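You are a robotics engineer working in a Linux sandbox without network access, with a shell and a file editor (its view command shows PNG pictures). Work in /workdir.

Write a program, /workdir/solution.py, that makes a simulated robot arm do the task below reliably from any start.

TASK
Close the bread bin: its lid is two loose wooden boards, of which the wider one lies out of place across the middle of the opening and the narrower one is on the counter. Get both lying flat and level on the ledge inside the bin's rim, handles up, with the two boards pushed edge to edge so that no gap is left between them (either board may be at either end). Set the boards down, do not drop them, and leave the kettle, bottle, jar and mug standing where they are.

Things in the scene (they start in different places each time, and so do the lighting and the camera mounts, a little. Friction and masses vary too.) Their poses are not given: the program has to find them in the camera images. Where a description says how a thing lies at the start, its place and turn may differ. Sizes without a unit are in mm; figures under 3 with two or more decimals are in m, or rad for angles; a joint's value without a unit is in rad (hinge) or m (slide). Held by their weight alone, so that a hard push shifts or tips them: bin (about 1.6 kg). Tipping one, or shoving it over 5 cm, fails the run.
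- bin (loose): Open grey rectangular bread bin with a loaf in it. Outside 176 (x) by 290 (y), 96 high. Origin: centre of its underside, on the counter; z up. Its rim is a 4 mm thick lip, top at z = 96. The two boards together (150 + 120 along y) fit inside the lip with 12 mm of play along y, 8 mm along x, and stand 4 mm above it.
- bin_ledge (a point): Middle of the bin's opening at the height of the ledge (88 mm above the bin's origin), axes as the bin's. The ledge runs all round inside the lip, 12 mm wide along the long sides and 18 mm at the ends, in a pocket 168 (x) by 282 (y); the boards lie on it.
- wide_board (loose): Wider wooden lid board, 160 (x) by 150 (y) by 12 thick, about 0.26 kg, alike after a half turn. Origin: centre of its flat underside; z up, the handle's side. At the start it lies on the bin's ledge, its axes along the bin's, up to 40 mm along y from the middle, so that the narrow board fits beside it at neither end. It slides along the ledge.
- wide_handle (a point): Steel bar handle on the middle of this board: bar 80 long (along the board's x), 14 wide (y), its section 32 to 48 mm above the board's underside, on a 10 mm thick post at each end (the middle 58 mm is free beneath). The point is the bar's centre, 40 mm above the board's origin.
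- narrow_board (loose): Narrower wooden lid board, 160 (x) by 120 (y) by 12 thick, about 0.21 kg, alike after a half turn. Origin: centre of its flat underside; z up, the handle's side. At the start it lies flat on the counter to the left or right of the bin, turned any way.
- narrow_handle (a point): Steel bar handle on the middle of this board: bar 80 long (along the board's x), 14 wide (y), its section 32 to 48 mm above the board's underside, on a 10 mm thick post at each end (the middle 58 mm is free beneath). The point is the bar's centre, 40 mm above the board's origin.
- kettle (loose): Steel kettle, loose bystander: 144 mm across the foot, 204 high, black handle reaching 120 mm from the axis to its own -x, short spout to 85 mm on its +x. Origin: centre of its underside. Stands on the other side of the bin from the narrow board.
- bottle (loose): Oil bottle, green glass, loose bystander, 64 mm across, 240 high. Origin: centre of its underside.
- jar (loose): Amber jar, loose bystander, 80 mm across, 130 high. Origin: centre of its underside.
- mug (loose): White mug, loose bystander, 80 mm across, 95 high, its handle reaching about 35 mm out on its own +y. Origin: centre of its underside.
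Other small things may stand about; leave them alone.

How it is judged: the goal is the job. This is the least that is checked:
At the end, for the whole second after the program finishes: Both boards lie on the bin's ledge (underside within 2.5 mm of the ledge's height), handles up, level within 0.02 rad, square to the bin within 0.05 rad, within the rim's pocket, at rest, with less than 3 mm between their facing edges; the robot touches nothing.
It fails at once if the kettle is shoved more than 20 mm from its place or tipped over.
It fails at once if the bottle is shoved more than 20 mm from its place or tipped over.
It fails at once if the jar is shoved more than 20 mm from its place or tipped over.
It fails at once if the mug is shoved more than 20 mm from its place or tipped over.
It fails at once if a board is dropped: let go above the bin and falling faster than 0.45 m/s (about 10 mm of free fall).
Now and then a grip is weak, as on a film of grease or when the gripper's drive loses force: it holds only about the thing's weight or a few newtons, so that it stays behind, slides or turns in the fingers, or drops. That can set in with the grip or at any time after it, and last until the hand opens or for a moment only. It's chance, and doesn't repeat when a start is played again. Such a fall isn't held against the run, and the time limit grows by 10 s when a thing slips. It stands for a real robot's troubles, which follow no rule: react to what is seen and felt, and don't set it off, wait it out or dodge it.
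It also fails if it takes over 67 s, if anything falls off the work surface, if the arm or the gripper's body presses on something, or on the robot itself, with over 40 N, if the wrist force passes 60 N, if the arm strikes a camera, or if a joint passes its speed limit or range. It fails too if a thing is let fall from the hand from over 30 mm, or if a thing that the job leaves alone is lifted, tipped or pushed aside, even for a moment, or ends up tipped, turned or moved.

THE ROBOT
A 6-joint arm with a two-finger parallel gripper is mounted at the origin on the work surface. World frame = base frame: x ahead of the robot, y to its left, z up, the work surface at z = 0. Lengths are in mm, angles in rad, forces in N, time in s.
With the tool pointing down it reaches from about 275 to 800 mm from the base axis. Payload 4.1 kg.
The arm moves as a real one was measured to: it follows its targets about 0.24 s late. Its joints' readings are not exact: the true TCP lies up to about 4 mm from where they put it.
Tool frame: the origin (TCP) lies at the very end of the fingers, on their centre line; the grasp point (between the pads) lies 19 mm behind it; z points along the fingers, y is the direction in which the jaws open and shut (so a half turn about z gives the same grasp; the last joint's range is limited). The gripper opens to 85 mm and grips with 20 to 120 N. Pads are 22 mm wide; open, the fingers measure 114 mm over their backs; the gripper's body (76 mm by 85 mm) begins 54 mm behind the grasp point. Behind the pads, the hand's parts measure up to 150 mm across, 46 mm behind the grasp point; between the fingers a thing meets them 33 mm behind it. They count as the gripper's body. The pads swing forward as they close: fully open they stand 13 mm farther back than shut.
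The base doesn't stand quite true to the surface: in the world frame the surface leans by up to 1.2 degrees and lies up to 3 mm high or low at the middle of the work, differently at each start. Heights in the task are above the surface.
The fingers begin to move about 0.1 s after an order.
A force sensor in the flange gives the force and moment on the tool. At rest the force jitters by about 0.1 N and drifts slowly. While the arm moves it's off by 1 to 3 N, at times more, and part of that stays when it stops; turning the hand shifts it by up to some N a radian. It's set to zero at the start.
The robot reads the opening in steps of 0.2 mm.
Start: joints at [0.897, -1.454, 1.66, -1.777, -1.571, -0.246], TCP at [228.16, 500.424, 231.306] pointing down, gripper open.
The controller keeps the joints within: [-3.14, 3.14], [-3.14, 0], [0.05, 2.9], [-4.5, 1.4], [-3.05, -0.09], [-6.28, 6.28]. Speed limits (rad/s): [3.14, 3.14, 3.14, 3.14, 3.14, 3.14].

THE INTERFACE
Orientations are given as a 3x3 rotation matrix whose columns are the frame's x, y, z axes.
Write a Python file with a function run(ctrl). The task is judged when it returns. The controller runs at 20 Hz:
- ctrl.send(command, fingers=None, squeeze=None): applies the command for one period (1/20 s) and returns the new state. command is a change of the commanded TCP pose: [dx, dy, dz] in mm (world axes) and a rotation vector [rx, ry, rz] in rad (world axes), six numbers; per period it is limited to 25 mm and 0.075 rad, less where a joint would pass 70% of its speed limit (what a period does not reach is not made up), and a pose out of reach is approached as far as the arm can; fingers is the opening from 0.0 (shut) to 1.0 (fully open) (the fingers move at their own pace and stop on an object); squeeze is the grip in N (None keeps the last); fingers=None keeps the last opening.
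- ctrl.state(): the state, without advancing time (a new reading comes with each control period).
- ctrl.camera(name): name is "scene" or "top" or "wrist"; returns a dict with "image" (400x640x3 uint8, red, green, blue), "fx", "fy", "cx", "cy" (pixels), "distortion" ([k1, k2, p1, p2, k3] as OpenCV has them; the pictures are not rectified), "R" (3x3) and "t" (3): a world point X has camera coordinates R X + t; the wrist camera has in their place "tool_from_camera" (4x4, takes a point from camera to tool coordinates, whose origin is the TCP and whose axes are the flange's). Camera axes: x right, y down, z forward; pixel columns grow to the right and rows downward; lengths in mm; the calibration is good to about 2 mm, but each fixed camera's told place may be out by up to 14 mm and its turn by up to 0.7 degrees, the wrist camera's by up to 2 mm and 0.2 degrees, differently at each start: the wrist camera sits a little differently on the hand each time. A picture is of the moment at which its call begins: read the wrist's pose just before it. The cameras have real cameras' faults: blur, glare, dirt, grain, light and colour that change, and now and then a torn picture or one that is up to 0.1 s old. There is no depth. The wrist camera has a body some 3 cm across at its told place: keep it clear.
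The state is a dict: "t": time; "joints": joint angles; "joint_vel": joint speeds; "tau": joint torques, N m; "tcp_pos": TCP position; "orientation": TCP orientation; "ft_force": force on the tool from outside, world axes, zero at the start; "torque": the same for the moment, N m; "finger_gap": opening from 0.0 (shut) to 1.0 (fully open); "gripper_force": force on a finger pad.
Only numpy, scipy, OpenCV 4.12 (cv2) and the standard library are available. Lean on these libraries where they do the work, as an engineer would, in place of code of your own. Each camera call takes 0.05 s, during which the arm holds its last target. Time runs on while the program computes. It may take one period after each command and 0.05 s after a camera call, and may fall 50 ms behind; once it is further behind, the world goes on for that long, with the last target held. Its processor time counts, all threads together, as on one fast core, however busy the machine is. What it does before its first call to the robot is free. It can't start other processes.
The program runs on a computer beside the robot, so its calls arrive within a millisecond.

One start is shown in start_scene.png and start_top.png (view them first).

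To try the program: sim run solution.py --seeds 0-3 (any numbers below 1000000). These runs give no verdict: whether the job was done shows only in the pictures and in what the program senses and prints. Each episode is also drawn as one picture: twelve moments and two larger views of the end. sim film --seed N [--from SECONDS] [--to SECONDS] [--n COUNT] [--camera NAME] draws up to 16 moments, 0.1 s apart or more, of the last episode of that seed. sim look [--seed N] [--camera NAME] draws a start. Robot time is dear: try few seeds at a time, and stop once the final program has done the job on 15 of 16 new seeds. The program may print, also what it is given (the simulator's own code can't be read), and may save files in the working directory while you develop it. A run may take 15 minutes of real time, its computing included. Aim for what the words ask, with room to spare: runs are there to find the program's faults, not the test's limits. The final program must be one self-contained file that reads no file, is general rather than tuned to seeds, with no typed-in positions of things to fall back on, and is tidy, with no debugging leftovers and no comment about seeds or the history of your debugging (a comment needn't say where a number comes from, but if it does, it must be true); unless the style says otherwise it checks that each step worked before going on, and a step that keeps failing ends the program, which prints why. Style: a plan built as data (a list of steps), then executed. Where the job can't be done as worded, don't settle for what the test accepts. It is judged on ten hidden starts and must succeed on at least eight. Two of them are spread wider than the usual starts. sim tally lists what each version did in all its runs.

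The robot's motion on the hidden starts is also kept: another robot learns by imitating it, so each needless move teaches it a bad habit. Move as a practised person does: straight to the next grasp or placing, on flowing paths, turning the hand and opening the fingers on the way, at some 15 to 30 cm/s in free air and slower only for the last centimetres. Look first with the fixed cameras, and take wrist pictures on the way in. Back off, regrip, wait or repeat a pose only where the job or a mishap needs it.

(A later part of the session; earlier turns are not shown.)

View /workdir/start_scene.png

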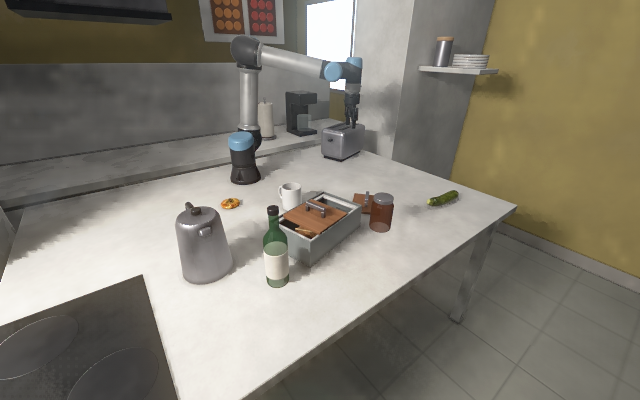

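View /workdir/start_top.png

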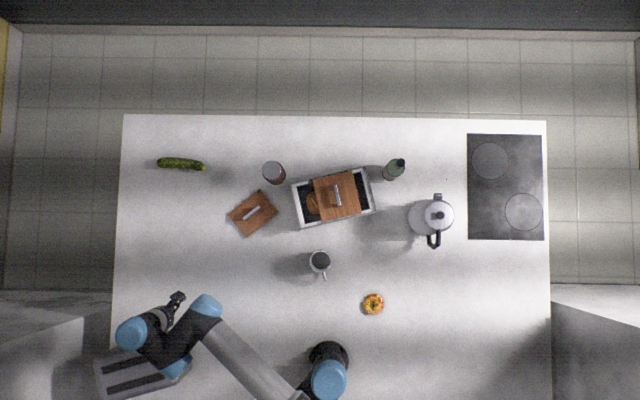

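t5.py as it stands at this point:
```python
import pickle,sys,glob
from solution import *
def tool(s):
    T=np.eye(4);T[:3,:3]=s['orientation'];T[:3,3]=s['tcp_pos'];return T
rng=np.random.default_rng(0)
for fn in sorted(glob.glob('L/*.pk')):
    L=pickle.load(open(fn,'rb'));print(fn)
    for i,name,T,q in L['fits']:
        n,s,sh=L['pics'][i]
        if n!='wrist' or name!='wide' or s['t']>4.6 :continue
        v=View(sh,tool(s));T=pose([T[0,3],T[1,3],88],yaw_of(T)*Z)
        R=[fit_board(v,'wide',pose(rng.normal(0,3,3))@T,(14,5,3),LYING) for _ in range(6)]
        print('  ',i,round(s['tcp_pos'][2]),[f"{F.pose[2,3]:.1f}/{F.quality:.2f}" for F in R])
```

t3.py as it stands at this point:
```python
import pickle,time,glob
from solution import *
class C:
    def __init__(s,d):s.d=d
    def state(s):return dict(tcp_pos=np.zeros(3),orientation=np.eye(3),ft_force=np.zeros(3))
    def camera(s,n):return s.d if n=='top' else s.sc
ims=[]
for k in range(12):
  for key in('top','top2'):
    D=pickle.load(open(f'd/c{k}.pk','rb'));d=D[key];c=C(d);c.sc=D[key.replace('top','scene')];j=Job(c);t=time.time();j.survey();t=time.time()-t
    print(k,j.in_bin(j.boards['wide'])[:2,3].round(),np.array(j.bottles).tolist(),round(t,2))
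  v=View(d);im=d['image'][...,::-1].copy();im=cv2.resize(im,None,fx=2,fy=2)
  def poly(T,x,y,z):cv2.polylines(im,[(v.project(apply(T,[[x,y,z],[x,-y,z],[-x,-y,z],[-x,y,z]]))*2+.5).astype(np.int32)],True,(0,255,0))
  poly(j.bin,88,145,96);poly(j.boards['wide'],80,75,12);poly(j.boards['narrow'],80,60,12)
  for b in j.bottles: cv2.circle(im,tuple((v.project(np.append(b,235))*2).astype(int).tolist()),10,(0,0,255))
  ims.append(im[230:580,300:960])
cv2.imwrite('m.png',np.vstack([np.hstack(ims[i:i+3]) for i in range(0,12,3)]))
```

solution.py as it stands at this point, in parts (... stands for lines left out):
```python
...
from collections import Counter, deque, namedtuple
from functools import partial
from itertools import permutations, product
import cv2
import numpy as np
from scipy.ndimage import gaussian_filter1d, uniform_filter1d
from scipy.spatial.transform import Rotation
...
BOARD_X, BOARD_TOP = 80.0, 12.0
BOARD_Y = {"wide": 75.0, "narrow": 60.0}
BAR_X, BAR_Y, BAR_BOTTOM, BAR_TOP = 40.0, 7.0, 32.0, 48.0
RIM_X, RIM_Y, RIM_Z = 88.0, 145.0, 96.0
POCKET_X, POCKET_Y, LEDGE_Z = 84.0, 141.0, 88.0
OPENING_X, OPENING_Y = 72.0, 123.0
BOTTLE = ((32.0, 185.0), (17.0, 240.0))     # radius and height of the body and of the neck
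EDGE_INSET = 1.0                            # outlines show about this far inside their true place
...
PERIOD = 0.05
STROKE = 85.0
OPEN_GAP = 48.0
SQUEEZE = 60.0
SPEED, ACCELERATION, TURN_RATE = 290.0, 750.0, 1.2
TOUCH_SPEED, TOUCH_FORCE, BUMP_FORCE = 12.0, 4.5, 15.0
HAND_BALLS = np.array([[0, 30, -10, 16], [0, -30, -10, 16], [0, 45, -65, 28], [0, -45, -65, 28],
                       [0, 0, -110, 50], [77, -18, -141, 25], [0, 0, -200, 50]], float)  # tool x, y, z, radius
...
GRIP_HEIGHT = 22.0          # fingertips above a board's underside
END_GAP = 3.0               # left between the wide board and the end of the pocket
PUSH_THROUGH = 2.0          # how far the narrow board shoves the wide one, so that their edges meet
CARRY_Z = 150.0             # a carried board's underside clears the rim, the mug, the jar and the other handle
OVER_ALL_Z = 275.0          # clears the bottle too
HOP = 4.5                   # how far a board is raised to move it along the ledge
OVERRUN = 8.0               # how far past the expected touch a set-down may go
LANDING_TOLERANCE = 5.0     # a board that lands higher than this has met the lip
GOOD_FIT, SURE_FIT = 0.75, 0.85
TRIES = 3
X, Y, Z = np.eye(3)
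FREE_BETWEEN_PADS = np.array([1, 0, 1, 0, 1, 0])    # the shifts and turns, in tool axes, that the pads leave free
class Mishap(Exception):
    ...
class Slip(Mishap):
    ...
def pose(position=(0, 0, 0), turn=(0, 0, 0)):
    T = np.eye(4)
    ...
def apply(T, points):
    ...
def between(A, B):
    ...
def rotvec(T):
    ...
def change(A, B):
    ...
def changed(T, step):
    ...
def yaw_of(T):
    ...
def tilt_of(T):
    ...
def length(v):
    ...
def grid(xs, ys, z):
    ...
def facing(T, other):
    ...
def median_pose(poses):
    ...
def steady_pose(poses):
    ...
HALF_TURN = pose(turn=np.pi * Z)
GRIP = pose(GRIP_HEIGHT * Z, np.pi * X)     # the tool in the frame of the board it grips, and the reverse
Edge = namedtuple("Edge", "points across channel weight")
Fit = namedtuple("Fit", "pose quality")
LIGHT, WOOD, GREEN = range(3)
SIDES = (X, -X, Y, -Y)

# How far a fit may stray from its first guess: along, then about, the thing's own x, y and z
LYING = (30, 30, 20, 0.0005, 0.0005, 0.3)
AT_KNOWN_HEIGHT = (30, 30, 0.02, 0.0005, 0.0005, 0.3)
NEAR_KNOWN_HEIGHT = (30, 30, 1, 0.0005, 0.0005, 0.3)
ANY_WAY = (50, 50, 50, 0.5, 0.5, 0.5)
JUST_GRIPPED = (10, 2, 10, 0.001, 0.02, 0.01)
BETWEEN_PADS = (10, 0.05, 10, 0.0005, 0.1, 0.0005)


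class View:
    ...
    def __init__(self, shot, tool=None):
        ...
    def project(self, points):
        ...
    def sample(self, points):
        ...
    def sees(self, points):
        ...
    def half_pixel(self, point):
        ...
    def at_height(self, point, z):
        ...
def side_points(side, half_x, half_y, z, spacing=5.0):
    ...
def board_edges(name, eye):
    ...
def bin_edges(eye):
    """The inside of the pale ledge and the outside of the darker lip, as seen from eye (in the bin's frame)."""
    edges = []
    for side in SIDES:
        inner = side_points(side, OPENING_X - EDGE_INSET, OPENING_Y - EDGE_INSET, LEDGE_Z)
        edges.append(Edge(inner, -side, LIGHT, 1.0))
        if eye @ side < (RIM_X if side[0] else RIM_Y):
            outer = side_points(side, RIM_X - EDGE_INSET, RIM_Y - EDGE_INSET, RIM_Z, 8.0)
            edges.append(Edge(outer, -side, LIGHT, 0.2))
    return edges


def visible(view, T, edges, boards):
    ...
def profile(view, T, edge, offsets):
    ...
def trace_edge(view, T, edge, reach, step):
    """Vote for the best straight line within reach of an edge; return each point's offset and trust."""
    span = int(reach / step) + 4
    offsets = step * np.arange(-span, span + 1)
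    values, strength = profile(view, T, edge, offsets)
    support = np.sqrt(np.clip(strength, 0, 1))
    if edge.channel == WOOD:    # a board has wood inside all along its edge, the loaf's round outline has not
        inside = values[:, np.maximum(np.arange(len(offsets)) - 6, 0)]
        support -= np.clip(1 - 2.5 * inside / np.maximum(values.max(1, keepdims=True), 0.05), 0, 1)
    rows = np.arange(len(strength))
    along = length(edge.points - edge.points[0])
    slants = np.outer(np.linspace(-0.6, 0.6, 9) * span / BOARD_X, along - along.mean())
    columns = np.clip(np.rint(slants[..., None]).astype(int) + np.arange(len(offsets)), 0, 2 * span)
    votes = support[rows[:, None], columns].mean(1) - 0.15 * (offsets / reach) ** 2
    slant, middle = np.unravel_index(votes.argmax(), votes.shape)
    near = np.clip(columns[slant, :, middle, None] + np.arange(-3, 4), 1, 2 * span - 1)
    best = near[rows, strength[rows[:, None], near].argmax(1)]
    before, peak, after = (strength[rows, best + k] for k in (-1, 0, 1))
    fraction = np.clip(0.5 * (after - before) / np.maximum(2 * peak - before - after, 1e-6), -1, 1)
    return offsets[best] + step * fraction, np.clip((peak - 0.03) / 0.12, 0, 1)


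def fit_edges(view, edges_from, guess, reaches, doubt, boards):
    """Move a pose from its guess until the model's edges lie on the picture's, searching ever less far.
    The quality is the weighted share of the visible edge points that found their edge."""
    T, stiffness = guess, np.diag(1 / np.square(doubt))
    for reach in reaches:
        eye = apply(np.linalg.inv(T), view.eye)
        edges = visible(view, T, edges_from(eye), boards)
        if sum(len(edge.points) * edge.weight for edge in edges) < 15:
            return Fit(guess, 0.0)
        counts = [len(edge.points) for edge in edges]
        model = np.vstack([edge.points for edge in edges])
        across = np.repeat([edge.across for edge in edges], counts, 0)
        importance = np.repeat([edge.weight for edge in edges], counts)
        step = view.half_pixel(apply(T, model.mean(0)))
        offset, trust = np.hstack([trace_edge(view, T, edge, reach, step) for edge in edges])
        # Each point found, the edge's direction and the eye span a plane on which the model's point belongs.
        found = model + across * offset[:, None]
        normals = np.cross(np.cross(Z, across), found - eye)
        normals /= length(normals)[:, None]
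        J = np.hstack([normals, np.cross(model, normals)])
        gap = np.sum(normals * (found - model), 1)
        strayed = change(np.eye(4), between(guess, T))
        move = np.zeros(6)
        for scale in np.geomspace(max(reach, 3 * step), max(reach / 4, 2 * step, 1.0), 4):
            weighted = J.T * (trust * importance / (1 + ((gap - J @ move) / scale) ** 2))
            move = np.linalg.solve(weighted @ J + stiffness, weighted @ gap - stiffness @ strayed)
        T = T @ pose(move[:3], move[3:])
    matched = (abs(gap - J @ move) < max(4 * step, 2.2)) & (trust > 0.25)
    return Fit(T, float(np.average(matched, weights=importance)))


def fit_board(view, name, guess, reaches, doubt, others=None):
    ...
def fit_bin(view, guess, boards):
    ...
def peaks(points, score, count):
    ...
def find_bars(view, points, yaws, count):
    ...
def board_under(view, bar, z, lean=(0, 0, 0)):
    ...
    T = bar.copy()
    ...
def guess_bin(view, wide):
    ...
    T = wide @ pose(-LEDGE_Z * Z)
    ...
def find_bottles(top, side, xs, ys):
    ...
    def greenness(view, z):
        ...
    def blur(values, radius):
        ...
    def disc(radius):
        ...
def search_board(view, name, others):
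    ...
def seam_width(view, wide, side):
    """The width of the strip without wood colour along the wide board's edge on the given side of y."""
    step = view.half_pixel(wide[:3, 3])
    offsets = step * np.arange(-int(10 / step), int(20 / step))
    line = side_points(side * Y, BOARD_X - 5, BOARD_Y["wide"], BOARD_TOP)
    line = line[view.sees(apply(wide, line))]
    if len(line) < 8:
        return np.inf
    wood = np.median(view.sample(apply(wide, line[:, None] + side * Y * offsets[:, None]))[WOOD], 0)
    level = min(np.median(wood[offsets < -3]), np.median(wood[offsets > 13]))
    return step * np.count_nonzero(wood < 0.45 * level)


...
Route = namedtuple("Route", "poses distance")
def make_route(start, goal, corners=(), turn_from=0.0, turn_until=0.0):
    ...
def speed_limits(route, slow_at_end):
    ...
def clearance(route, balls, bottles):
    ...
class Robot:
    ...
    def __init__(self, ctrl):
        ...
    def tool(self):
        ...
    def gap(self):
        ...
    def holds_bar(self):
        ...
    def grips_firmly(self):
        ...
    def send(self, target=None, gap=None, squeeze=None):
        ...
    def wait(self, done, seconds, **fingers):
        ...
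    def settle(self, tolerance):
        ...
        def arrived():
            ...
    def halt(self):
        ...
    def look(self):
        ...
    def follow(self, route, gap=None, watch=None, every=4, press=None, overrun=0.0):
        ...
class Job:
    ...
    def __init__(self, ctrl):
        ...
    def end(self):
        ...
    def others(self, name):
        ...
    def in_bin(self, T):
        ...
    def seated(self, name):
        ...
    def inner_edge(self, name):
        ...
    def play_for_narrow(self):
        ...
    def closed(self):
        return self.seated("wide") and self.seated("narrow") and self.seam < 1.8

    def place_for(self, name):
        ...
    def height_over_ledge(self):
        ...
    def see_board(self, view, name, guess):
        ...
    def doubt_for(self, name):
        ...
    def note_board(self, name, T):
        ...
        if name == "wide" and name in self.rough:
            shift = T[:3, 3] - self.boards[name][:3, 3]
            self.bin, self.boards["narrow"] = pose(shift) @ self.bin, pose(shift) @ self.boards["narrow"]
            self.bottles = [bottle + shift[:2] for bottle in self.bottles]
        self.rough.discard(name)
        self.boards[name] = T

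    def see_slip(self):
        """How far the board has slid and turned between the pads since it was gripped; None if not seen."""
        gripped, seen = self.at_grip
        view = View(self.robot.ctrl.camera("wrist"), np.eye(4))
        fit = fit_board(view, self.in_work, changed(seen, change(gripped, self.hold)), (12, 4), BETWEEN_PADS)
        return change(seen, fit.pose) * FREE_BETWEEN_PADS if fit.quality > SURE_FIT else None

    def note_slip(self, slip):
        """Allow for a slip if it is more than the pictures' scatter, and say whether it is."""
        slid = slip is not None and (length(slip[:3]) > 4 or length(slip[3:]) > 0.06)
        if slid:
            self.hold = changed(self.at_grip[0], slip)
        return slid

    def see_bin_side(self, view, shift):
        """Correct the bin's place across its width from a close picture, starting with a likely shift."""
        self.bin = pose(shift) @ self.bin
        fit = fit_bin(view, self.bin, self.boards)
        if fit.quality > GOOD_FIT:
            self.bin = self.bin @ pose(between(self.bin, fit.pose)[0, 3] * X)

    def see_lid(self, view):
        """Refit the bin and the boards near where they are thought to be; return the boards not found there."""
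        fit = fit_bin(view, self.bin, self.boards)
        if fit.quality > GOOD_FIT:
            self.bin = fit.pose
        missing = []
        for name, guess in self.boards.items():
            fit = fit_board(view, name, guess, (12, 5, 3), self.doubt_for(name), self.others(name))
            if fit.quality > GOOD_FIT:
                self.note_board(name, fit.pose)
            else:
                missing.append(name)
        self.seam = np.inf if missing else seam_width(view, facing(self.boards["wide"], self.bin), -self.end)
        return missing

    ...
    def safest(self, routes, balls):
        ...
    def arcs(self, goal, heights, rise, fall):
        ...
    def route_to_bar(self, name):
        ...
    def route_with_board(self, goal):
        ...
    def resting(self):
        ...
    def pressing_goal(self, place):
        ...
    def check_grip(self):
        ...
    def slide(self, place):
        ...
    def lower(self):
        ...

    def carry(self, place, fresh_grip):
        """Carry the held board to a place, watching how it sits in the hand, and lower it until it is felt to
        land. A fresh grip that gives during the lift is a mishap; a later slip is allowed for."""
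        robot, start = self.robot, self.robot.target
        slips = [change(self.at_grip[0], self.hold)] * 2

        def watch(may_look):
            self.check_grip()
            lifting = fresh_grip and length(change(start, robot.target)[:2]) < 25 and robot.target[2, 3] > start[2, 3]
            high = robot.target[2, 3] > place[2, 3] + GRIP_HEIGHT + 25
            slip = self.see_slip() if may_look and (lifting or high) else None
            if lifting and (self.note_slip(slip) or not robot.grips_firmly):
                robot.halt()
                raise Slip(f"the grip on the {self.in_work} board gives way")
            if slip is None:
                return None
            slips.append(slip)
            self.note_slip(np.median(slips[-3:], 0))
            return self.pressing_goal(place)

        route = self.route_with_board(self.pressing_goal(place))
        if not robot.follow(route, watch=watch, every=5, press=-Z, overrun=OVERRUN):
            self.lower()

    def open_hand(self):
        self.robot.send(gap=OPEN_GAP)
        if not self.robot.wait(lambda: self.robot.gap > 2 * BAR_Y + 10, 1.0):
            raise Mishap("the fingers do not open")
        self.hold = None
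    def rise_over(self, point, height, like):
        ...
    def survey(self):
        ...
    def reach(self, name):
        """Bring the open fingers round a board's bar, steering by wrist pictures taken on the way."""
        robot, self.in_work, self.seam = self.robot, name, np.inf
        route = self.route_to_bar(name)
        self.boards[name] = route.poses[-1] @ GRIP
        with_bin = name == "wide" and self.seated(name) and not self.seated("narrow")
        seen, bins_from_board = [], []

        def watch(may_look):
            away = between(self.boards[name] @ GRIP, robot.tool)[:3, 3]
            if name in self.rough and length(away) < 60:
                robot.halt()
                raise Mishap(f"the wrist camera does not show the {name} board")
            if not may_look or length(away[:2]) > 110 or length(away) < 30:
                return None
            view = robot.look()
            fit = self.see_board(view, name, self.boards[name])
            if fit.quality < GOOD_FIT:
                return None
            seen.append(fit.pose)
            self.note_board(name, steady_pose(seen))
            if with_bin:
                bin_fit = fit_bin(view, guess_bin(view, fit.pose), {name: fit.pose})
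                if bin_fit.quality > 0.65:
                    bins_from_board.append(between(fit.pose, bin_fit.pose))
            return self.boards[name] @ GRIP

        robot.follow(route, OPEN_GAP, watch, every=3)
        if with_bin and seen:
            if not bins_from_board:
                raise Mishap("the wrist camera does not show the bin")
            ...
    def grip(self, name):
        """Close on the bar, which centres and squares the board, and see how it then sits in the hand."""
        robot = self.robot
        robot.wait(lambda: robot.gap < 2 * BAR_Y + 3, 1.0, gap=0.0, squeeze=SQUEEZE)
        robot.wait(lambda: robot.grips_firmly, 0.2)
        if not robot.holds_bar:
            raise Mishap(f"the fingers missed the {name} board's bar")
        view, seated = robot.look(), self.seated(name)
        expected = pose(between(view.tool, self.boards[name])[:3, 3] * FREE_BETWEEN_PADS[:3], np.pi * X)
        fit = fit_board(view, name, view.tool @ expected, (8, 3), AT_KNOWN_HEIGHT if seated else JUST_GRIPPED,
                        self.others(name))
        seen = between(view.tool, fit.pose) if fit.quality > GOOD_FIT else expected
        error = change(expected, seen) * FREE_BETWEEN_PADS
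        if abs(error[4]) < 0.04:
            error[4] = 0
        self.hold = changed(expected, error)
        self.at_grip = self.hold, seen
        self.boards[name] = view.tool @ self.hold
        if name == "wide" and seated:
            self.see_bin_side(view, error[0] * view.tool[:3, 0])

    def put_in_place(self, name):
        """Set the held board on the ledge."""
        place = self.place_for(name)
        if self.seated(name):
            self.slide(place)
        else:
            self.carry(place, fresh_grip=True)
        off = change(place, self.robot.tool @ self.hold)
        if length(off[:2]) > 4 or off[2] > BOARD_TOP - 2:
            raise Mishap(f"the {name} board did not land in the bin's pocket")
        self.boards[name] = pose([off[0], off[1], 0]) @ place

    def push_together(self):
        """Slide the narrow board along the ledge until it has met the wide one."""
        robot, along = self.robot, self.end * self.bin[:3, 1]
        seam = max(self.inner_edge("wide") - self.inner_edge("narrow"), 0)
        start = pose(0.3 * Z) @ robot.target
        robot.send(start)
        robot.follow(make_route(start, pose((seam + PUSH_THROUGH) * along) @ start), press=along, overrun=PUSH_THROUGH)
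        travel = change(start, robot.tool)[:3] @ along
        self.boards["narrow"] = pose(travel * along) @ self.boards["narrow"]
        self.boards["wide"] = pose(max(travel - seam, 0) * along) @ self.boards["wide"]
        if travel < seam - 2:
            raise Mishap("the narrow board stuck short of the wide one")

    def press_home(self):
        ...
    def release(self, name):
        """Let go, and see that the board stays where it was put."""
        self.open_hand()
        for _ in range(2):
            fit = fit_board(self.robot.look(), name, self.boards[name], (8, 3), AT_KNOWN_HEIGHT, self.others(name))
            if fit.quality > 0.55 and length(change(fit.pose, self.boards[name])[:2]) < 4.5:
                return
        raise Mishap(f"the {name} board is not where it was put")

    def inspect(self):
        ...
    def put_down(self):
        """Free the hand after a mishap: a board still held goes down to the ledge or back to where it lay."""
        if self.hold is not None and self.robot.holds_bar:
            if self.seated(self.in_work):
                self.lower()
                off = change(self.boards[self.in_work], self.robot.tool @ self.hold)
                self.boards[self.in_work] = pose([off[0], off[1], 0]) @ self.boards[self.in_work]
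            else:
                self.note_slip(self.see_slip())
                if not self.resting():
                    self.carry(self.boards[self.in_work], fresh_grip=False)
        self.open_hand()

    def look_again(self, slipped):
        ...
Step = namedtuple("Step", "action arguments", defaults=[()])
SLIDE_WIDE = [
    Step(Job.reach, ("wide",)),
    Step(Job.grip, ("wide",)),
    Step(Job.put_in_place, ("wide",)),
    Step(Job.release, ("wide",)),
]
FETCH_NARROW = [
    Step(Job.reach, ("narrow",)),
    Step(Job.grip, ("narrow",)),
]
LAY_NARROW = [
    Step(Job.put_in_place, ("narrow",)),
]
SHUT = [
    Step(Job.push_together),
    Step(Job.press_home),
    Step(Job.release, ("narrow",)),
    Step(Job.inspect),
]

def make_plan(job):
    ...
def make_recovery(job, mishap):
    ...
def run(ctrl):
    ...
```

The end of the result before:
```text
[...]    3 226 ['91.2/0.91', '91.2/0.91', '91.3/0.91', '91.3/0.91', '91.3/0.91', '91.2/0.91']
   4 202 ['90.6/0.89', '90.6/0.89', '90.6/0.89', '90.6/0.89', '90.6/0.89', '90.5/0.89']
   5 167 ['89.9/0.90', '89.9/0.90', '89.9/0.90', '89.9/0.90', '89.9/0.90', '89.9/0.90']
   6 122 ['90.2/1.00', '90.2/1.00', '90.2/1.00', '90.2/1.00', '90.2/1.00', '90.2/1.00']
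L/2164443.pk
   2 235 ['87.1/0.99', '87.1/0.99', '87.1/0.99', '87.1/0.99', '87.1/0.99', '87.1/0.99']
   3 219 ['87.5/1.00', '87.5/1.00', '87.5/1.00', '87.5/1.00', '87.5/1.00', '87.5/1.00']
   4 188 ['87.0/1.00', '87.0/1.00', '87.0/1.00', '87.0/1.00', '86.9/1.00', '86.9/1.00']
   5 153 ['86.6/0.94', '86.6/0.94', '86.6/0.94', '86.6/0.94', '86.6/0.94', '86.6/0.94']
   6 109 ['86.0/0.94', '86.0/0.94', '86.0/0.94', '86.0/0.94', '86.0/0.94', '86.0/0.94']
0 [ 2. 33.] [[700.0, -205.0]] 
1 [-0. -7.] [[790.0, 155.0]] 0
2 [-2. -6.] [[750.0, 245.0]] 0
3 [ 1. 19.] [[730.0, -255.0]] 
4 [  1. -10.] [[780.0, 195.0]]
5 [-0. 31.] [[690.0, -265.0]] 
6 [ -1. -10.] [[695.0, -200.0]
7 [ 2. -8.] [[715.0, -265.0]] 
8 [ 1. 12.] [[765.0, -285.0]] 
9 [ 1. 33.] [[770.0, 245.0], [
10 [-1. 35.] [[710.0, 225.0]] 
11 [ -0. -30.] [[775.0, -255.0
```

```bash
cd /workdir; python - <<'E'
s=open('solution.py').read()
i=s.index("    if edge.channel == WOOD:    # a board has");j=s.index("    rows = np.arange(len(strength))")
s=s[:i]+'''    if edge.channel == WOOD:    # unlike the loaf's outline or the grain, a board's edge has wood on one side only
        woody = np.clip(values / np.maximum(values.max(1, keepdims=True), 0.05), 0, 0.4) / 0.4
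        padded = np.pad(woody, ((0, 0), (6, 6)), mode="edge")
        support += padded[:, :-12] - 0.5 * padded[:, 12:]
'''+s[j:]
open('solution.py','w').write(s)
E
python t5.py | cut -c1-100;  python t3.py | cut -c1-30 | awk 'NR%2' | tr '\n' ' '
cat > inj_seam.py <<'E'

_pt=_W['push_together'];_n=[0]
def _skip(job):
    _n[0]+=1
    if _n[0]>1:return _pt(job)
    global PUSH_THROUGH
    PUSH_THROUGH=-3.0
    robot,along=job.robot,job.end*job.bin[:3,1]
    robot.follow(make_route(robot.target,pose(1.4*along)@robot.target));robot.settle(.4)
    job.boards['narrow']=pose(1.4*along)@job.boards['narrow'];PUSH_THROUGH=2.0
SHUT[0]=Step(_skip)
E
cat solution.py wrap.py inj_seam.py > dev.py; rm L/*; sim run dev.py --seeds 6-6; sim run dev.py --seeds 9-9
```

```text
L/2163877.pk
   2 236 ['95.0/0.90', '95.0/0.90', '94.9/0.90', '95.0/0.90', '95.0/0.90', '95.0/0.90']
   3 222 ['92.7/0.88', '92.7/0.88', '92.7/0.88', '92.7/0.88', '92.7/0.88', '92.7/0.88']
   4 196 ['86.7/0.98', '86.7/0.98', '86.7/0.98', '86.7/0.98', '86.7/0.98', '86.7/0.98']
   5 163 ['86.8/0.99', '86.8/0.99', '86.8/0.99', '86.8/0.99', '86.8/0.99', '86.8/0.99']
   6 109 ['87.3/0.97', '87.3/0.97', '87.3/0.97', '87.3/0.97', '87.4/0.97', '87.3/0.97']
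L/2164217.pk
   2 238 ['85.8/0.91', '85.8/0.91', '85.8/0.90', '85.8/0.91', '85.8/0.90', '85.8/0.91']
   3 232 ['87.8/0.99', '87.9/0.99', '87.9/0.99', '87.9/0.99', '87.9/0.99', '87.9/0.99']
   4 213 ['85.9/0.99', '85.9/0.99', '85.9/0.99', '85.9/0.99', '85.9/0.99', '85.9/0.99']
   5 179 ['85.5/0.99', '85.5/0.99', '85.5/0.99', '85.5/0.99', '85.5/0.99', '85.5/0.99']
   6 146 ['85.5/1.00', '85.4/1.00', '85.4/1.00', '85.5/1.00', '85.4/1.00', '85.4/1.00']
   7 108 ['85.3/0.97', '85.3/0.97', '85.3/0.97', '85.2/0.97', '85.3/0.97', '85.3/0.97']
L/2164233.pk
   2 238 ['85.6/0.84', '85.8/0.84', '85.6/0.84', '85.8/0.84', '85.6/0.84', '85.6/0.84']
   3 232 ['91.3/0.89', '91.3/0.89', '91.3/0.89', '91.3/0.89', '91.3/0.89', '91.3/0.89']
   4 212 ['89.1/0.86', '89.1/0.86', '89.1/0.86', '89.1/0.86', '89.1/0.86', '89.1/0.86']
   5 180 ['83.5/0.85', '83.5/0.85', '83.5/0.85', '83.5/0.85', '83.5/0.85', '83.5/0.85']
   6 148 ['89.3/0.86', '89.3/0.86', '89.3/0.86', '89.3/0.86', '89.3/0.86', '89.3/0.86']
   7 112 ['89.7/0.90', '89.7/0.90', '89.7/0.90', '89.7/0.90', '89.7/0.90', '89.7/0.90']
L/2164239.pk
   2 238 ['89.0/0.99', '89.1/0.99', '89.0/0.99', '89.1/0.99', '89.1/0.99', '89.0/0.99']
   3 226 ['92.0/0.99', '92.0/0.99', '92.0/0.99', '92.0/0.99', '92.0/0.99', '92.0/0.99']
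   4 201 ['88.2/1.00', '88.2/1.00', '88.2/1.00', '88.2/1.00', '88.2/1.00', '88.2/1.00']
   5 166 ['87.4/1.00', '87.4/1.00', '87.4/1.00', '87.4/1.00', '87.4/1.00', '87.4/1.00']
   6 112 ['87.5/0.95', '87.5/0.95', '87.5/0.95', '87.5/0.95', '87.5/0.97', '87.5/0.95']
L/2164247.pk
   2 237 ['90.9/0.99', '90.9/0.99', '90.9/0.99', '90.9/0.99', '90.9/0.99', '90.9/0.99']
   3 226 ['91.3/0.91', '91.4/0.92', '91.4/0.92', '91.3/0.92', '91.4/0.92', '91.4/0.92']
   4 202 ['90.6/0.89', '90.6/0.89', '90.6/0.89', '90.6/0.89', '90.6/0.89', '90.5/0.89']
   5 167 ['89.9/0.90', '89.9/0.90', '89.9/0.90', '89.9/0.90', '89.9/0.90', '89.9/0.90']
   6 122 ['90.2/1.00', '90.2/1.00', '90.2/1.00', '90.2/1.00', '90.2/1.00', '90.2/1.00']
L/2164443.pk
   2 235 ['87.1/0.99', '87.1/0.99', '87.1/0.99', '87.1/0.99', '87.1/0.99', '87.1/0.99']
   3 219 ['87.5/1.00', '87.5/1.00', '87.5/1.00', '87.5/1.00', '87.5/1.00', '87.5/1.00']
   4 188 ['87.0/0.99', '86.9/0.99', '87.0/0.99', '87.0/0.99', '86.9/0.99', '86.9/0.99']
   5 153 ['86.6/0.94', '86.6/0.94', '86.6/0.94', '86.6/0.94', '86.6/0.94', '86.6/0.94']
   6 109 ['87.1/0.94', '87.1/0.94', '87.0/0.94', '87.0/0.94', '87.0/0.94', '87.0/0.94']
0 [ 2. 33.] [[700.0, -205.0]]  1 [-0. -7.] [[790.0, 155.0]] 0 2 [-2. -6.] [[750.0, 245.0]] 0 3 [ 1. 19.] [[730.0, -255.0]]  4 [  1. -10.] [[780.0, 195.0]] 5 [-0. 31.] [[690.0, -265.0]]  6 [ -1. -10.] [[695.0, -200.0] 7 [ 2. -8.] [[715.0, -265.0]]  8 [ 1. 12.] [[765.0, -285.0]]  9 [ 1. 33.] [[770.0, 245.0], [ 10 [-1. 35.] [[710.0, 225.0]]  11 [ -0. -30.] [[775.0, -255.0 seed 6: ran (16.37 s, 0.17 s of it while the program computed)
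  peaks (forces smoothed over 0.04 s; joint_speed as a share of its limit): {'wrist_N': 14.9, 'joint_speed': 0.28}
  printed:
    5.52 put_in_place('wide',) w[0.3, 62.8, 88.0] y-0.000 t0.000 n[-11.7, -317.0, -4.2] y0.550 t0.000 LAND 0.1 hold [-0.8  0.  22.3]
    12.67 put_in_place('narrow',) w[0.3, 62.8, 88.0] y-0.000 t0.000 n[0.4, -76.7, 88.0] y-0.000 t0.000 LAND -2.3 hold [-0.3  0.  22.6]
    13.32 press_home() w[0.3, 62.8, 88.0] y-0.000 t0.000 n[0.4, -75.3, 88.0] y-0.000 t0.000 LAND -2.2 hold [-0.3  0.  22.6]
    15.02 inspect() w[-0.4, 61.6, 88.0] y0.005 t0.000 n[3.3, -75.9, 88.0] y0.004 t0.000 seam 0.8
    The lid is shut.
    log 2166293
seed 6 drawn, picture: /workdir/pics/film_34_6.png
1 run
seed 9: ran (16.74 s, 0.09 s of it while the program computed)
  peaks (forces smoothed over 0.04 s; joint_speed as a share of its limit): {'wrist_N': 18.09, 'joint_speed': 0.39}
  printed:
    5.24 put_in_place('wide',) w[0.4, 62.6, 88.0] y-0.000 t0.000 n[-284.5, -280.9, -1.8] y1.062 t0.000 LAND -0.2 hold [-1.1  0.  22.3]
    12.89 put_in_place('narrow',) w[0.4, 62.6, 88.0] y-0.000 t0.000 n[0.3, -76.9, 88.0] y-0.000 t0.000 LAND -0.4 hold [ 0.3  0.  22.3]
    13.69 press_home() w[0.4, 62.6, 88.0] y-0.000 t0.000 n[0.3, -75.5, 88.0] y-0.000 t0.000 LAND -0.4 hold [ 0.3  0.  22.3]
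    15.39 inspect() w[-0.2, 59.5, 88.0] y0.006 t0.000 n[3.4, -78.9, 88.0] y0.004 t0.000 seam 1.7
    The lid is shut.
    log 2166620
seed 9 drawn, picture: /workdir/pics/film_35_9.png
1 run
```

```bash
cd /workdir; python - <<'E'
s=open('solution.py').read()
def rep(a,b):
    global s
    assert s.count(a)==1,(s.count(a),a)
    s=s.replace(a,b)
def cut(a,b,new):
    global s
    i=s.index(a);j=s.index(b,i);s=s[:i]+new+s[j:]
rep("for edge in edges) < 15:","for edge in edges) < 10:")
rep("OPENING_Y - EDGE_INSET, LEDGE_Z)","OPENING_Y - EDGE_INSET, LEDGE_Z, 4.0)")
cut('    def see_slip','    def note_slip','''    def see_slip(self, view):
        """How far the board has slid and turned between the pads since it was gripped; None if not seen."""
        gripped, seen = self.at_grip
        guess = view.tool @ changed(seen, change(gripped, self.hold))
        fit = fit_board(view, self.in_work, guess, (12, 4), BETWEEN_PADS)
        return change(seen, between(view.tool, fit.pose)) * FREE_BETWEEN_PADS if fit.quality > SURE_FIT else None

''')
rep('''    def see_lid(self''','''    def see_wide_side(self, view):
        """The arm's readings drift as it moves along the bin: with the narrow board in hand over its place,
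        take the drift across the bin's width from the wide board's side, and return it as a shift."""
        wide = self.boards["wide"]
        fit = fit_board(view, "wide", wide, (6, 3), AT_KNOWN_HEIGHT, {"narrow": view.tool @ self.hold})
        drift = between(wide, fit.pose)[0, 3]
        shift = pose(drift * wide[:3, 0] if fit.quality > GOOD_FIT and abs(drift) < 5 else 0 * X)
        self.bin, self.boards["wide"] = shift @ self.bin, shift @ wide
        return shift

    def see_lid(self''')
cut('''        def watch(may_look):
            self.check_grip()''','        route = self.route_with_board','''        def watch(may_look):
            nonlocal place
            self.check_grip()
            lifting = fresh_grip and length(change(start, robot.target)[:2]) < 25 and robot.target[2, 3] > start[2, 3]
            away = change(place, robot.tool @ self.hold)
            view = robot.look() if may_look and (lifting or away[2] > 15) else None
            slip = view and self.see_slip(view)
            if lifting and (self.note_slip(slip) or not robot.grips_firmly):
                robot.halt()
                raise Slip(f"the grip on the {self.in_work} board gives way")
            if slip is not None:
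                slips.append(slip)
                self.note_slip(np.median(slips[-3:], 0))
            if view and fresh_grip and self.in_work == "narrow" and length(away[:2]) < 5 and self.seated("wide"):
                place = self.see_wide_side(view) @ place
            return self.pressing_goal(place)

''')
rep('''            self.carry(place, fresh_grip=True)
''','''            self.carry(place, fresh_grip=True)
            place = self.place_for(name)
''')
rep("self.note_slip(self.see_slip())","self.note_slip(self.see_slip(self.robot.look()))")
cut('''            fit = fit_board(self.robot.look(), name, self.boards[name], (8, 3), AT_KNOWN''','        raise Mishap(f"the {name} board is not where','''            view = self.robot.look()
            fit = fit_board(view, name, self.boards[name], (8, 3), AT_KNOWN_HEIGHT, self.others(name))
            if fit.quality > 0.55 and length(change(fit.pose, self.boards[name])[:2]) < 4.5:
                if name == "wide":
                    self.see_bin_side(view)
                return
''')
rep('''    def see_bin_side(self, view, shift):
        """Correct the bin's place across its width from a close picture, starting with a likely shift."""
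        self.bin = pose(shift) @ self.bin
        fit = fit_bin(view, self.bin, self.boards)
        if fit.quality > GOOD_FIT:
            self.bin = self.bin @ pose(between(self.bin, fit.pose)[0, 3] * X)
''','''    def see_bin_side(self, view):
        """Correct the bin's place across its width from a close picture of its long side."""
        fit = fit_edges(view, bin_edges, self.bin, (5, 3), SQUARE_AT_KNOWN_HEIGHT, self.boards)
        if fit.quality > 0.6:
            self.bin = self.bin @ pose(between(self.bin, fit.pose)[0, 3] * X)
''')
rep('''            self.see_bin_side(view, error[0] * view.tool[:3, 0])
''','''            self.bin = pose(error[0] * view.tool[:3, 0]) @ self.bin
            self.see_bin_side(view)
''')
rep("NEAR_KNOWN_HEIGHT = ","SQUARE_AT_KNOWN_HEIGHT = (30, 30, 0.02, 0.0005, 0.0005, 0.0005)\nNEAR_KNOWN_HEIGHT = ")
rep('''wide, (6, 3), AT_KNOWN_HEIGHT, {"narrow"''','''wide, (6, 3), SQUARE_AT_KNOWN_HEIGHT, {"narrow"''')
open('solution.py','w').write(s)
E
mkdir -p G; mv L/* G/; cat solution.py wrap.py > dev.py; sim run dev.py --seeds 10-15 | grep -v drawn
cat > t7.py <<'E'
import pickle,glob
from solution import *
np.set_printoptions(linewidth=200)
def tool(s):
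    T=np.eye(4);T[:3,:3]=s['orientation'];T[:3,3]=s['tcp_pos'];return T
for fn in sorted(glob.glob('G/*.pk'))+sorted(glob.glob('L/*.pk')):
    L=pickle.load(open(fn,'rb'));n,s,sh=L['pics'][-1];v=View(sh,tool(s))
    W=facing(L['boards']['wide'],L['bin']);side=np.sign(between(W,L['boards']['narrow'])[1,3])
    off=np.arange(-6,10,.5);line=side_points(side*Y,75,75,12);line=line[v.sees(apply(W,line))]
    l,w,_=v.sample(apply(W,line[:,None]+side*Y*off[:,None]));p=np.median(l,0);w=np.median(w,0)
    print(fn,(p/np.median(p)*10).round().astype(int),round(seam_width(v,W,side),1));print(' '*12,(w/np.median(w)*10).round().astype(int))
E
python t7.py
```

```text
seed 10: ran (16.8 s, 0.1 s of it while the program computed)
  peaks (forces smoothed over 0.04 s; joint_speed as a share of its limit): {'wrist_N': 15.8, 'joint_speed': 0.2}
  printed:
    5.30 put_in_place('wide',) w[0.4, -62.8, 88.0] y0.000 t0.000 n[-260.2, 223.4, -0.3] y1.242 t0.000 LAND -0.2 hold [-1.1  0.  22.4]
    12.60 put_in_place('narrow',) w[0.9, -62.8, 88.0] y0.000 t0.000 n[0.1, 76.6, 88.0] y0.000 t0.000 LAND -1.6 hold [-1.   0.  23.2]
    13.75 press_home() w[0.9, -64.2, 88.0] y0.000 t0.000 n[0.1, 70.8, 88.0] y0.000 t0.000 LAND -1.7 hold [-1.   0.  23.2]
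    15.45 inspect() w[1.3, -62.0, 88.0] y0.000 t0.000 n[0.6, 71.4, 88.0] y-0.003 t0.000 seam 0.0
    The lid is shut.
    log 2167624
seed 11: ran (18.85 s, 0.15 s of it while the program computed)
  peaks (forces smoothed over 0.04 s; joint_speed as a share of its limit): {'wrist_N': 11.69, 'joint_speed': 0.36}
  printed:
    5.90 put_in_place('wide',) w[0.2, -62.7, 88.0] y-0.000 t0.000 n[-347.6, 370.3, 1.4] y-1.387 t0.000 LAND 0.4 hold [-0.8  0.  22.5]
    14.60 put_in_place('narrow',) w[1.8, -62.7, 88.0] y-0.000 t0.000 n[0.3, 76.7, 88.0] y-0.000 t0.000 LAND -1.8 hold [ 0.9  0.  22.4]
    15.80 press_home() w[1.8, -64.1, 88.0] y-0.000 t0.000 n[0.3, 70.9, 88.0] y-0.000 t0.000 LAND -2.3 hold [ 0.9  0.  22.4]
    17.50 inspect() w[1.8, -61.1, 88.0] y-0.005 t0.000 n[2.1, 72.7, 88.0] y0.002 t0.000 seam 0.0
    The lid is shut.
    log 2167633
seed 12: ran (20.08 s, 0.18 s of it while the program computed)
  peaks (forces smoothed over 0.04 s; joint_speed as a share of its limit): {'wrist_N': 13.56, 'joint_speed': 0.3}
  printed:
    5.38 put_in_place('wide',) w[0.2, -62.8, 88.0] y0.000 t0.000 n[-1.4, 315.3, 1.4] y-0.196 t0.000 LAND 0.3 hold [-1.5  0.  22.5]
    10.23 put_in_place('narrow',) w[0.7, -62.8, 88.0] y0.000 t0.000 n[-8.1, 316.9, -4.0] y-0.175 t0.000 LAND -75.9 hold [ 0.7  0.  23.1]
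    10.2 s, put_in_place: the grip on the narrow board gives way
    10.58 look_again(True,) w[0.7, -62.8, 88.0] y0.000 t0.000 n[-7.6, 317.5, -4.2] y-0.176 t0.000
    15.88 put_in_place('narrow',) w[0.7, -62.8, 88.0] y0.000 t0.000 n[0.1, 76.6, 88.0] y0.000 t0.000 LAND 0.3 hold [-0.   0.  22.2]
    17.03 press_home() w[0.7, -63.6, 88.0] y0.000 t0.000 n[0.1, 71.4, 88.0] y0.000 t0.000 LAND -0.4 hold [-0.   0.  22.2]
    18.73 inspect() w[1.5, -63.6, 88.0] y-0.005 t0.000 n[1.8, 70.2, 88.0] y0.005 t0.000 seam 0.0
    The lid is shut.
    log 2167791
seed 13: ran (18.4 s, 0.15 s of it while the program computed)
  peaks (forces smoothed over 0.04 s; joint_speed as a share of its limit): {'wrist_N': 14.67, 'joint_speed': 0.25}
  printed:
    5.75 put_in_place('wide',) w[0.1, -62.8, 88.0] y0.000 t0.000 n[-121.4, 307.9, 3.4] y1.509 t0.000 LAND -0.3 hold [-1.8  0.  22.5]
    14.20 put_in_place('narrow',) w[1.3, -62.8, 88.0] y0.000 t0.000 n[0.2, 76.6, 88.0] y0.000 t0.000 LAND -1.1 hold [-0.7  0.  22.7]
    15.35 press_home() w[1.3, -64.2, 88.0] y0.000 t0.000 n[0.2, 70.8, 88.0] y0.000 t0.000 LAND -1.2 hold [-0.7  0.  22.7]
    17.05 inspect() w[3.2, -63.0, 88.0] y-0.003 t0.000 n[3.2, 71.0, 88.0] y-0.003 t0.000 seam 0.0
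    The lid is shut.
    log 2167686
seed 14: ran (18.59 s, 0.19 s of it while the program computed)
  peaks (forces smoothed over 0.04 s; joint_speed as a share of its limit): {'wrist_N': 18.41, 'joint_speed': 0.24}
  printed:
    5.59 put_in_place('wide',) w[0.2, -62.9, 88.0] y0.000 t0.000 n[36.4, 506.4, -2.4] y-0.479 t0.000 LAND 0.6 hold [-1.9  0.  22.3]
    14.29 put_in_place('narrow',) w[1.2, -62.9, 88.0] y0.000 t0.000 n[0.3, 76.4, 88.0] y0.000 t0.000 LAND -3.1 hold [-0.6  0.  22.5]
    15.54 press_home() w[1.2, -64.3, 88.0] y0.000 t0.000 n[0.3, 70.7, 88.0] y0.000 t0.000 LAND -3.0 hold [-0.6  0.  22.5]
    17.24 inspect() w[1.6, -66.4, 88.0] y-0.004 t0.000 n[0.9, 67.0, 88.0] y0.001 t0.000 seam 0.0
    The lid is shut.
    log 2167975
seed 15: ran (16.71 s, 0.16 s of it while the program computed)
  peaks (forces smoothed over 0.04 s; joint_speed as a share of its limit): {'wrist_N': 19.12, 'joint_speed': 0.28}
  printed:
    5.26 put_in_place('wide',) w[0.3, -62.9, 88.0] y-0.000 t0.000 n[-198.1, 295.2, 11.9] y-0.478 t0.000 LAND -0.5 hold [-1.3  0.  22.5]
    12.51 put_in_place('narrow',) w[0.6, -62.9, 88.0] y-0.000 t0.000 n[0.2, 76.6, 88.0] y-0.000 t0.000 LAND 1.0 hold [ 0.3  0.  22.2]
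    13.66 press_home() w[0.6, -64.2, 88.0] y-0.000 t0.000 n[0.2, 70.8, 88.0] y-0.000 t0.000 LAND 0.9 hold [ 0.3  0.  22.2]
    15.36 inspect() w[0.7, -62.8, 88.0] y-0.002 t0.000 n[1.6, 73.6, 88.0] y0.004 t0.000 seam 0.0
    The lid is shut.
    log 2167938
6 run
G/2166293.pk [11 11 11 11 11 11 11 11 11 10  9  7  5  3  2  1  2  3  4  6  8  9 10 10 10 10 10 11 11 12 12 12] 0.8
             [11 11 11 11 11 11 10 10 10  9  8  7  6  5  4  4  5  6  7  8  8  9 10 10 10 10 10 11 11 11 11 11]
G/2166620.pk [10 10 10 10 10 10 10 10 10  9  8  7  6  5  5  5  6  7  7  8  9 10 10 10 10 11 11 11 10 10 10 10] 1.7
             [11 11 11 11 11 11 10 10  9  8  7  6  5  4  4  4  5  6  7  8  9  9 10 10 10 10 10 11 11 11 11 11]
L/2167624.pk [11 11 11 11 10  9  8  7  7  7  9 10 11 11 11 11 10  9  9  9  9  9 10 10 10 10 10 10 10 10 10 10] 0.0
             [10 10 10 10  9  9  9  9  9  9  9  9  9  9 10 10 10 10 10 10 10 10 10 10 10 10 10 10 10 10 10 10]
L/2167633.pk [11 11 11 10 10 10 10  9  8  7  6  7  8  9 10 10 10 10 10 10 10 10 10 10 10 10 10 10 10 10 10 10] 0.0
             [10 10 10 10 10  9  9  9  9  8  8  8  8  8  9  9  9 10 10 10 10 10 10 10 10 10 10 10 11 11 10 10]
L/2167686.pk [11 11 11 10 10 10  9  8  7  6  6  7  8  9 10 10 10 10 10 10 10 10 10 10 11 11 10 10 10 10 10 10] 0.0
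             [10 10 10 10 10 10  9  9  9  9  9  9  9  9  9  9 10 10 10 10 10 10 10 10 10 10 10 10 10 10 10 10]
L/2167791.pk [11 12 12 12 11 11 10  8  6  5  5  5  6  8  9 10 10 10 10 10 10 10 10 10 10 10 11 12 12 11 11 10] 0.0
             [10 10 10 10 10  9  9  9  8  8  8  8  8  9  9  9 10 10 10 10 10 10 10 10 10 10 10 10 10 10 10 10]
L/2167938.pk [10 10 10 10 11 11 10 10  9  7  6  5  5  7  8  8  9  9  9 10 11 11 12 11 11 10 10 10 10 10 10 10] 0.0
             [11 11 11 10 10 10 10 10  9  9  9  9  9  9  9  9 10 10 10 10 10 10 10 10 10 10 10 11 11 11 11 11]
L/2167975.pk [11 10 10 10 10 10 10  9  8  7  6  6  6  7  8  9  9 10 10 10 10 10 10 10 11 11 11 11 11 11 11 11] 0.0
             [10 10 10 10 10 10 10  9  9  9  9  9  9  9  9  9  9 10 10 10 10 10 10 10 10 10 10 10 10 10 10 10]
```

```bash
cd /workdir; python - <<'E'
s=open('solution.py').read()
def rep(a,b):
    global s
    assert s.count(a)==1,(s.count(a),a)
    s=s.replace(a,b)
rep("np.count_nonzero(wood < 0.45 * level)","np.count_nonzero((wood < 0.65 * level) & (offsets > -7) & (offsets < 10))")
rep("wood[offsets < -3]","wood[offsets < -5]")
rep('''        return self.seated("wide") and self.seated("narrow") and self.seam < 1.8
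''','''        apart = self.inner_edge("wide") - self.inner_edge("narrow")
        return self.seated("wide") and self.seated("narrow") and apart < 8 and self.seam < 2.2
''')
open('solution.py','w').write(s)
E
python t7.py | grep pk | awk '{print $1,$NF}'
cat > inj_drop.py <<'E'

_I={'n':0}
def inject(s,cmd,f):
    j=LOG.get('job')
    if j and j.in_work=='narrow' and j.hold is not None and LOG['cur'][0]=='put_in_place' and _I['n']<8:
        p=j.in_bin(j.robot.tool@j.hold)[:3,3]
        if _I['n'] or (p[2]>100 and abs(p[1])<float(open('dropy').read())):
            if not _I['n']:print('DROP at',p.round())
            _I['n']+=1;return 0.35 if _I['n']<5 else 0.
    return f
E
echo 160 > dropy; cat solution.py wrap.py inj_drop.py > dev.py; sim run dev.py --seeds 16-16
```

```text
G/2166293.pk 3.3
G/2166620.pk 4.2
L/2167624.pk 0.0
L/2167633.pk 0.0
L/2167686.pk 0.0
L/2167791.pk 0.0
L/2167938.pk 0.0
L/2167975.pk 0.0
seed 16: ran (24.28 s, 0.33 s of it while the program computed)
  peaks (forces smoothed over 0.04 s; joint_speed as a share of its limit): {'wrist_N': 22.16, 'joint_speed': 0.21}
  printed:
    5.12 put_in_place('wide',) w[0.4, -62.7, 88.0] y0.000 t0.000 n[5.8, 355.4, 2.7] y-0.170 t0.000 LAND 0.2 hold [-0.9  0.  22.4]
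    DROP at [  1. 150. 150.]
    11.22 put_in_place('narrow',) w[0.5, -62.7, 88.0] y0.000 t0.000 n[0.3, 358.0, -3.8] y-0.153 t0.000 LAND 55.6 hold [-0.4  0.  22.3]
    11.2 s, put_in_place: the narrow board slipped out of the fingers
    12.43 look_again(True,) w[4.3, -61.2, 88.0] y-0.001 t0.000 n[2.0, 101.4, 91.8] y-0.024 t0.000
    16.13 put_in_place('narrow',) w[4.3, -61.2, 88.0] y-0.001 t0.000 n[2.3, 100.9, 90.5] y-0.026 t0.000 LAND 5.2 hold [-0.8  0.  26.8]
    16.1 s, put_in_place: the grip on the narrow board gives way
    17.33 look_again(True,) w[4.3, -61.2, 88.0] y-0.001 t0.000 n[2.2, 101.8, 90.1] y-0.028 t0.000
    20.18 put_in_place('narrow',) w[4.3, -61.2, 88.0] y-0.001 t0.000 n[0.2, 77.5, 88.0] y0.000 t0.000 LAND -0.3 hold [ 0.6  0.  22.3]
    21.23 press_home() w[4.3, -62.7, 88.0] y-0.001 t0.000 n[0.2, 72.3, 88.0] y0.000 t0.000 LAND -0.5 hold [ 0.6  0.  22.3]
    22.93 inspect() w[4.7, -62.6, 88.0] y-0.002 t0.000 n[0.6, 71.8, 88.0] y0.003 t0.000 seam 0.0
    The lid is shut.
    log 2168812
seed 16 drawn, picture: /workdir/pics/film_42_16.png
1 run
```

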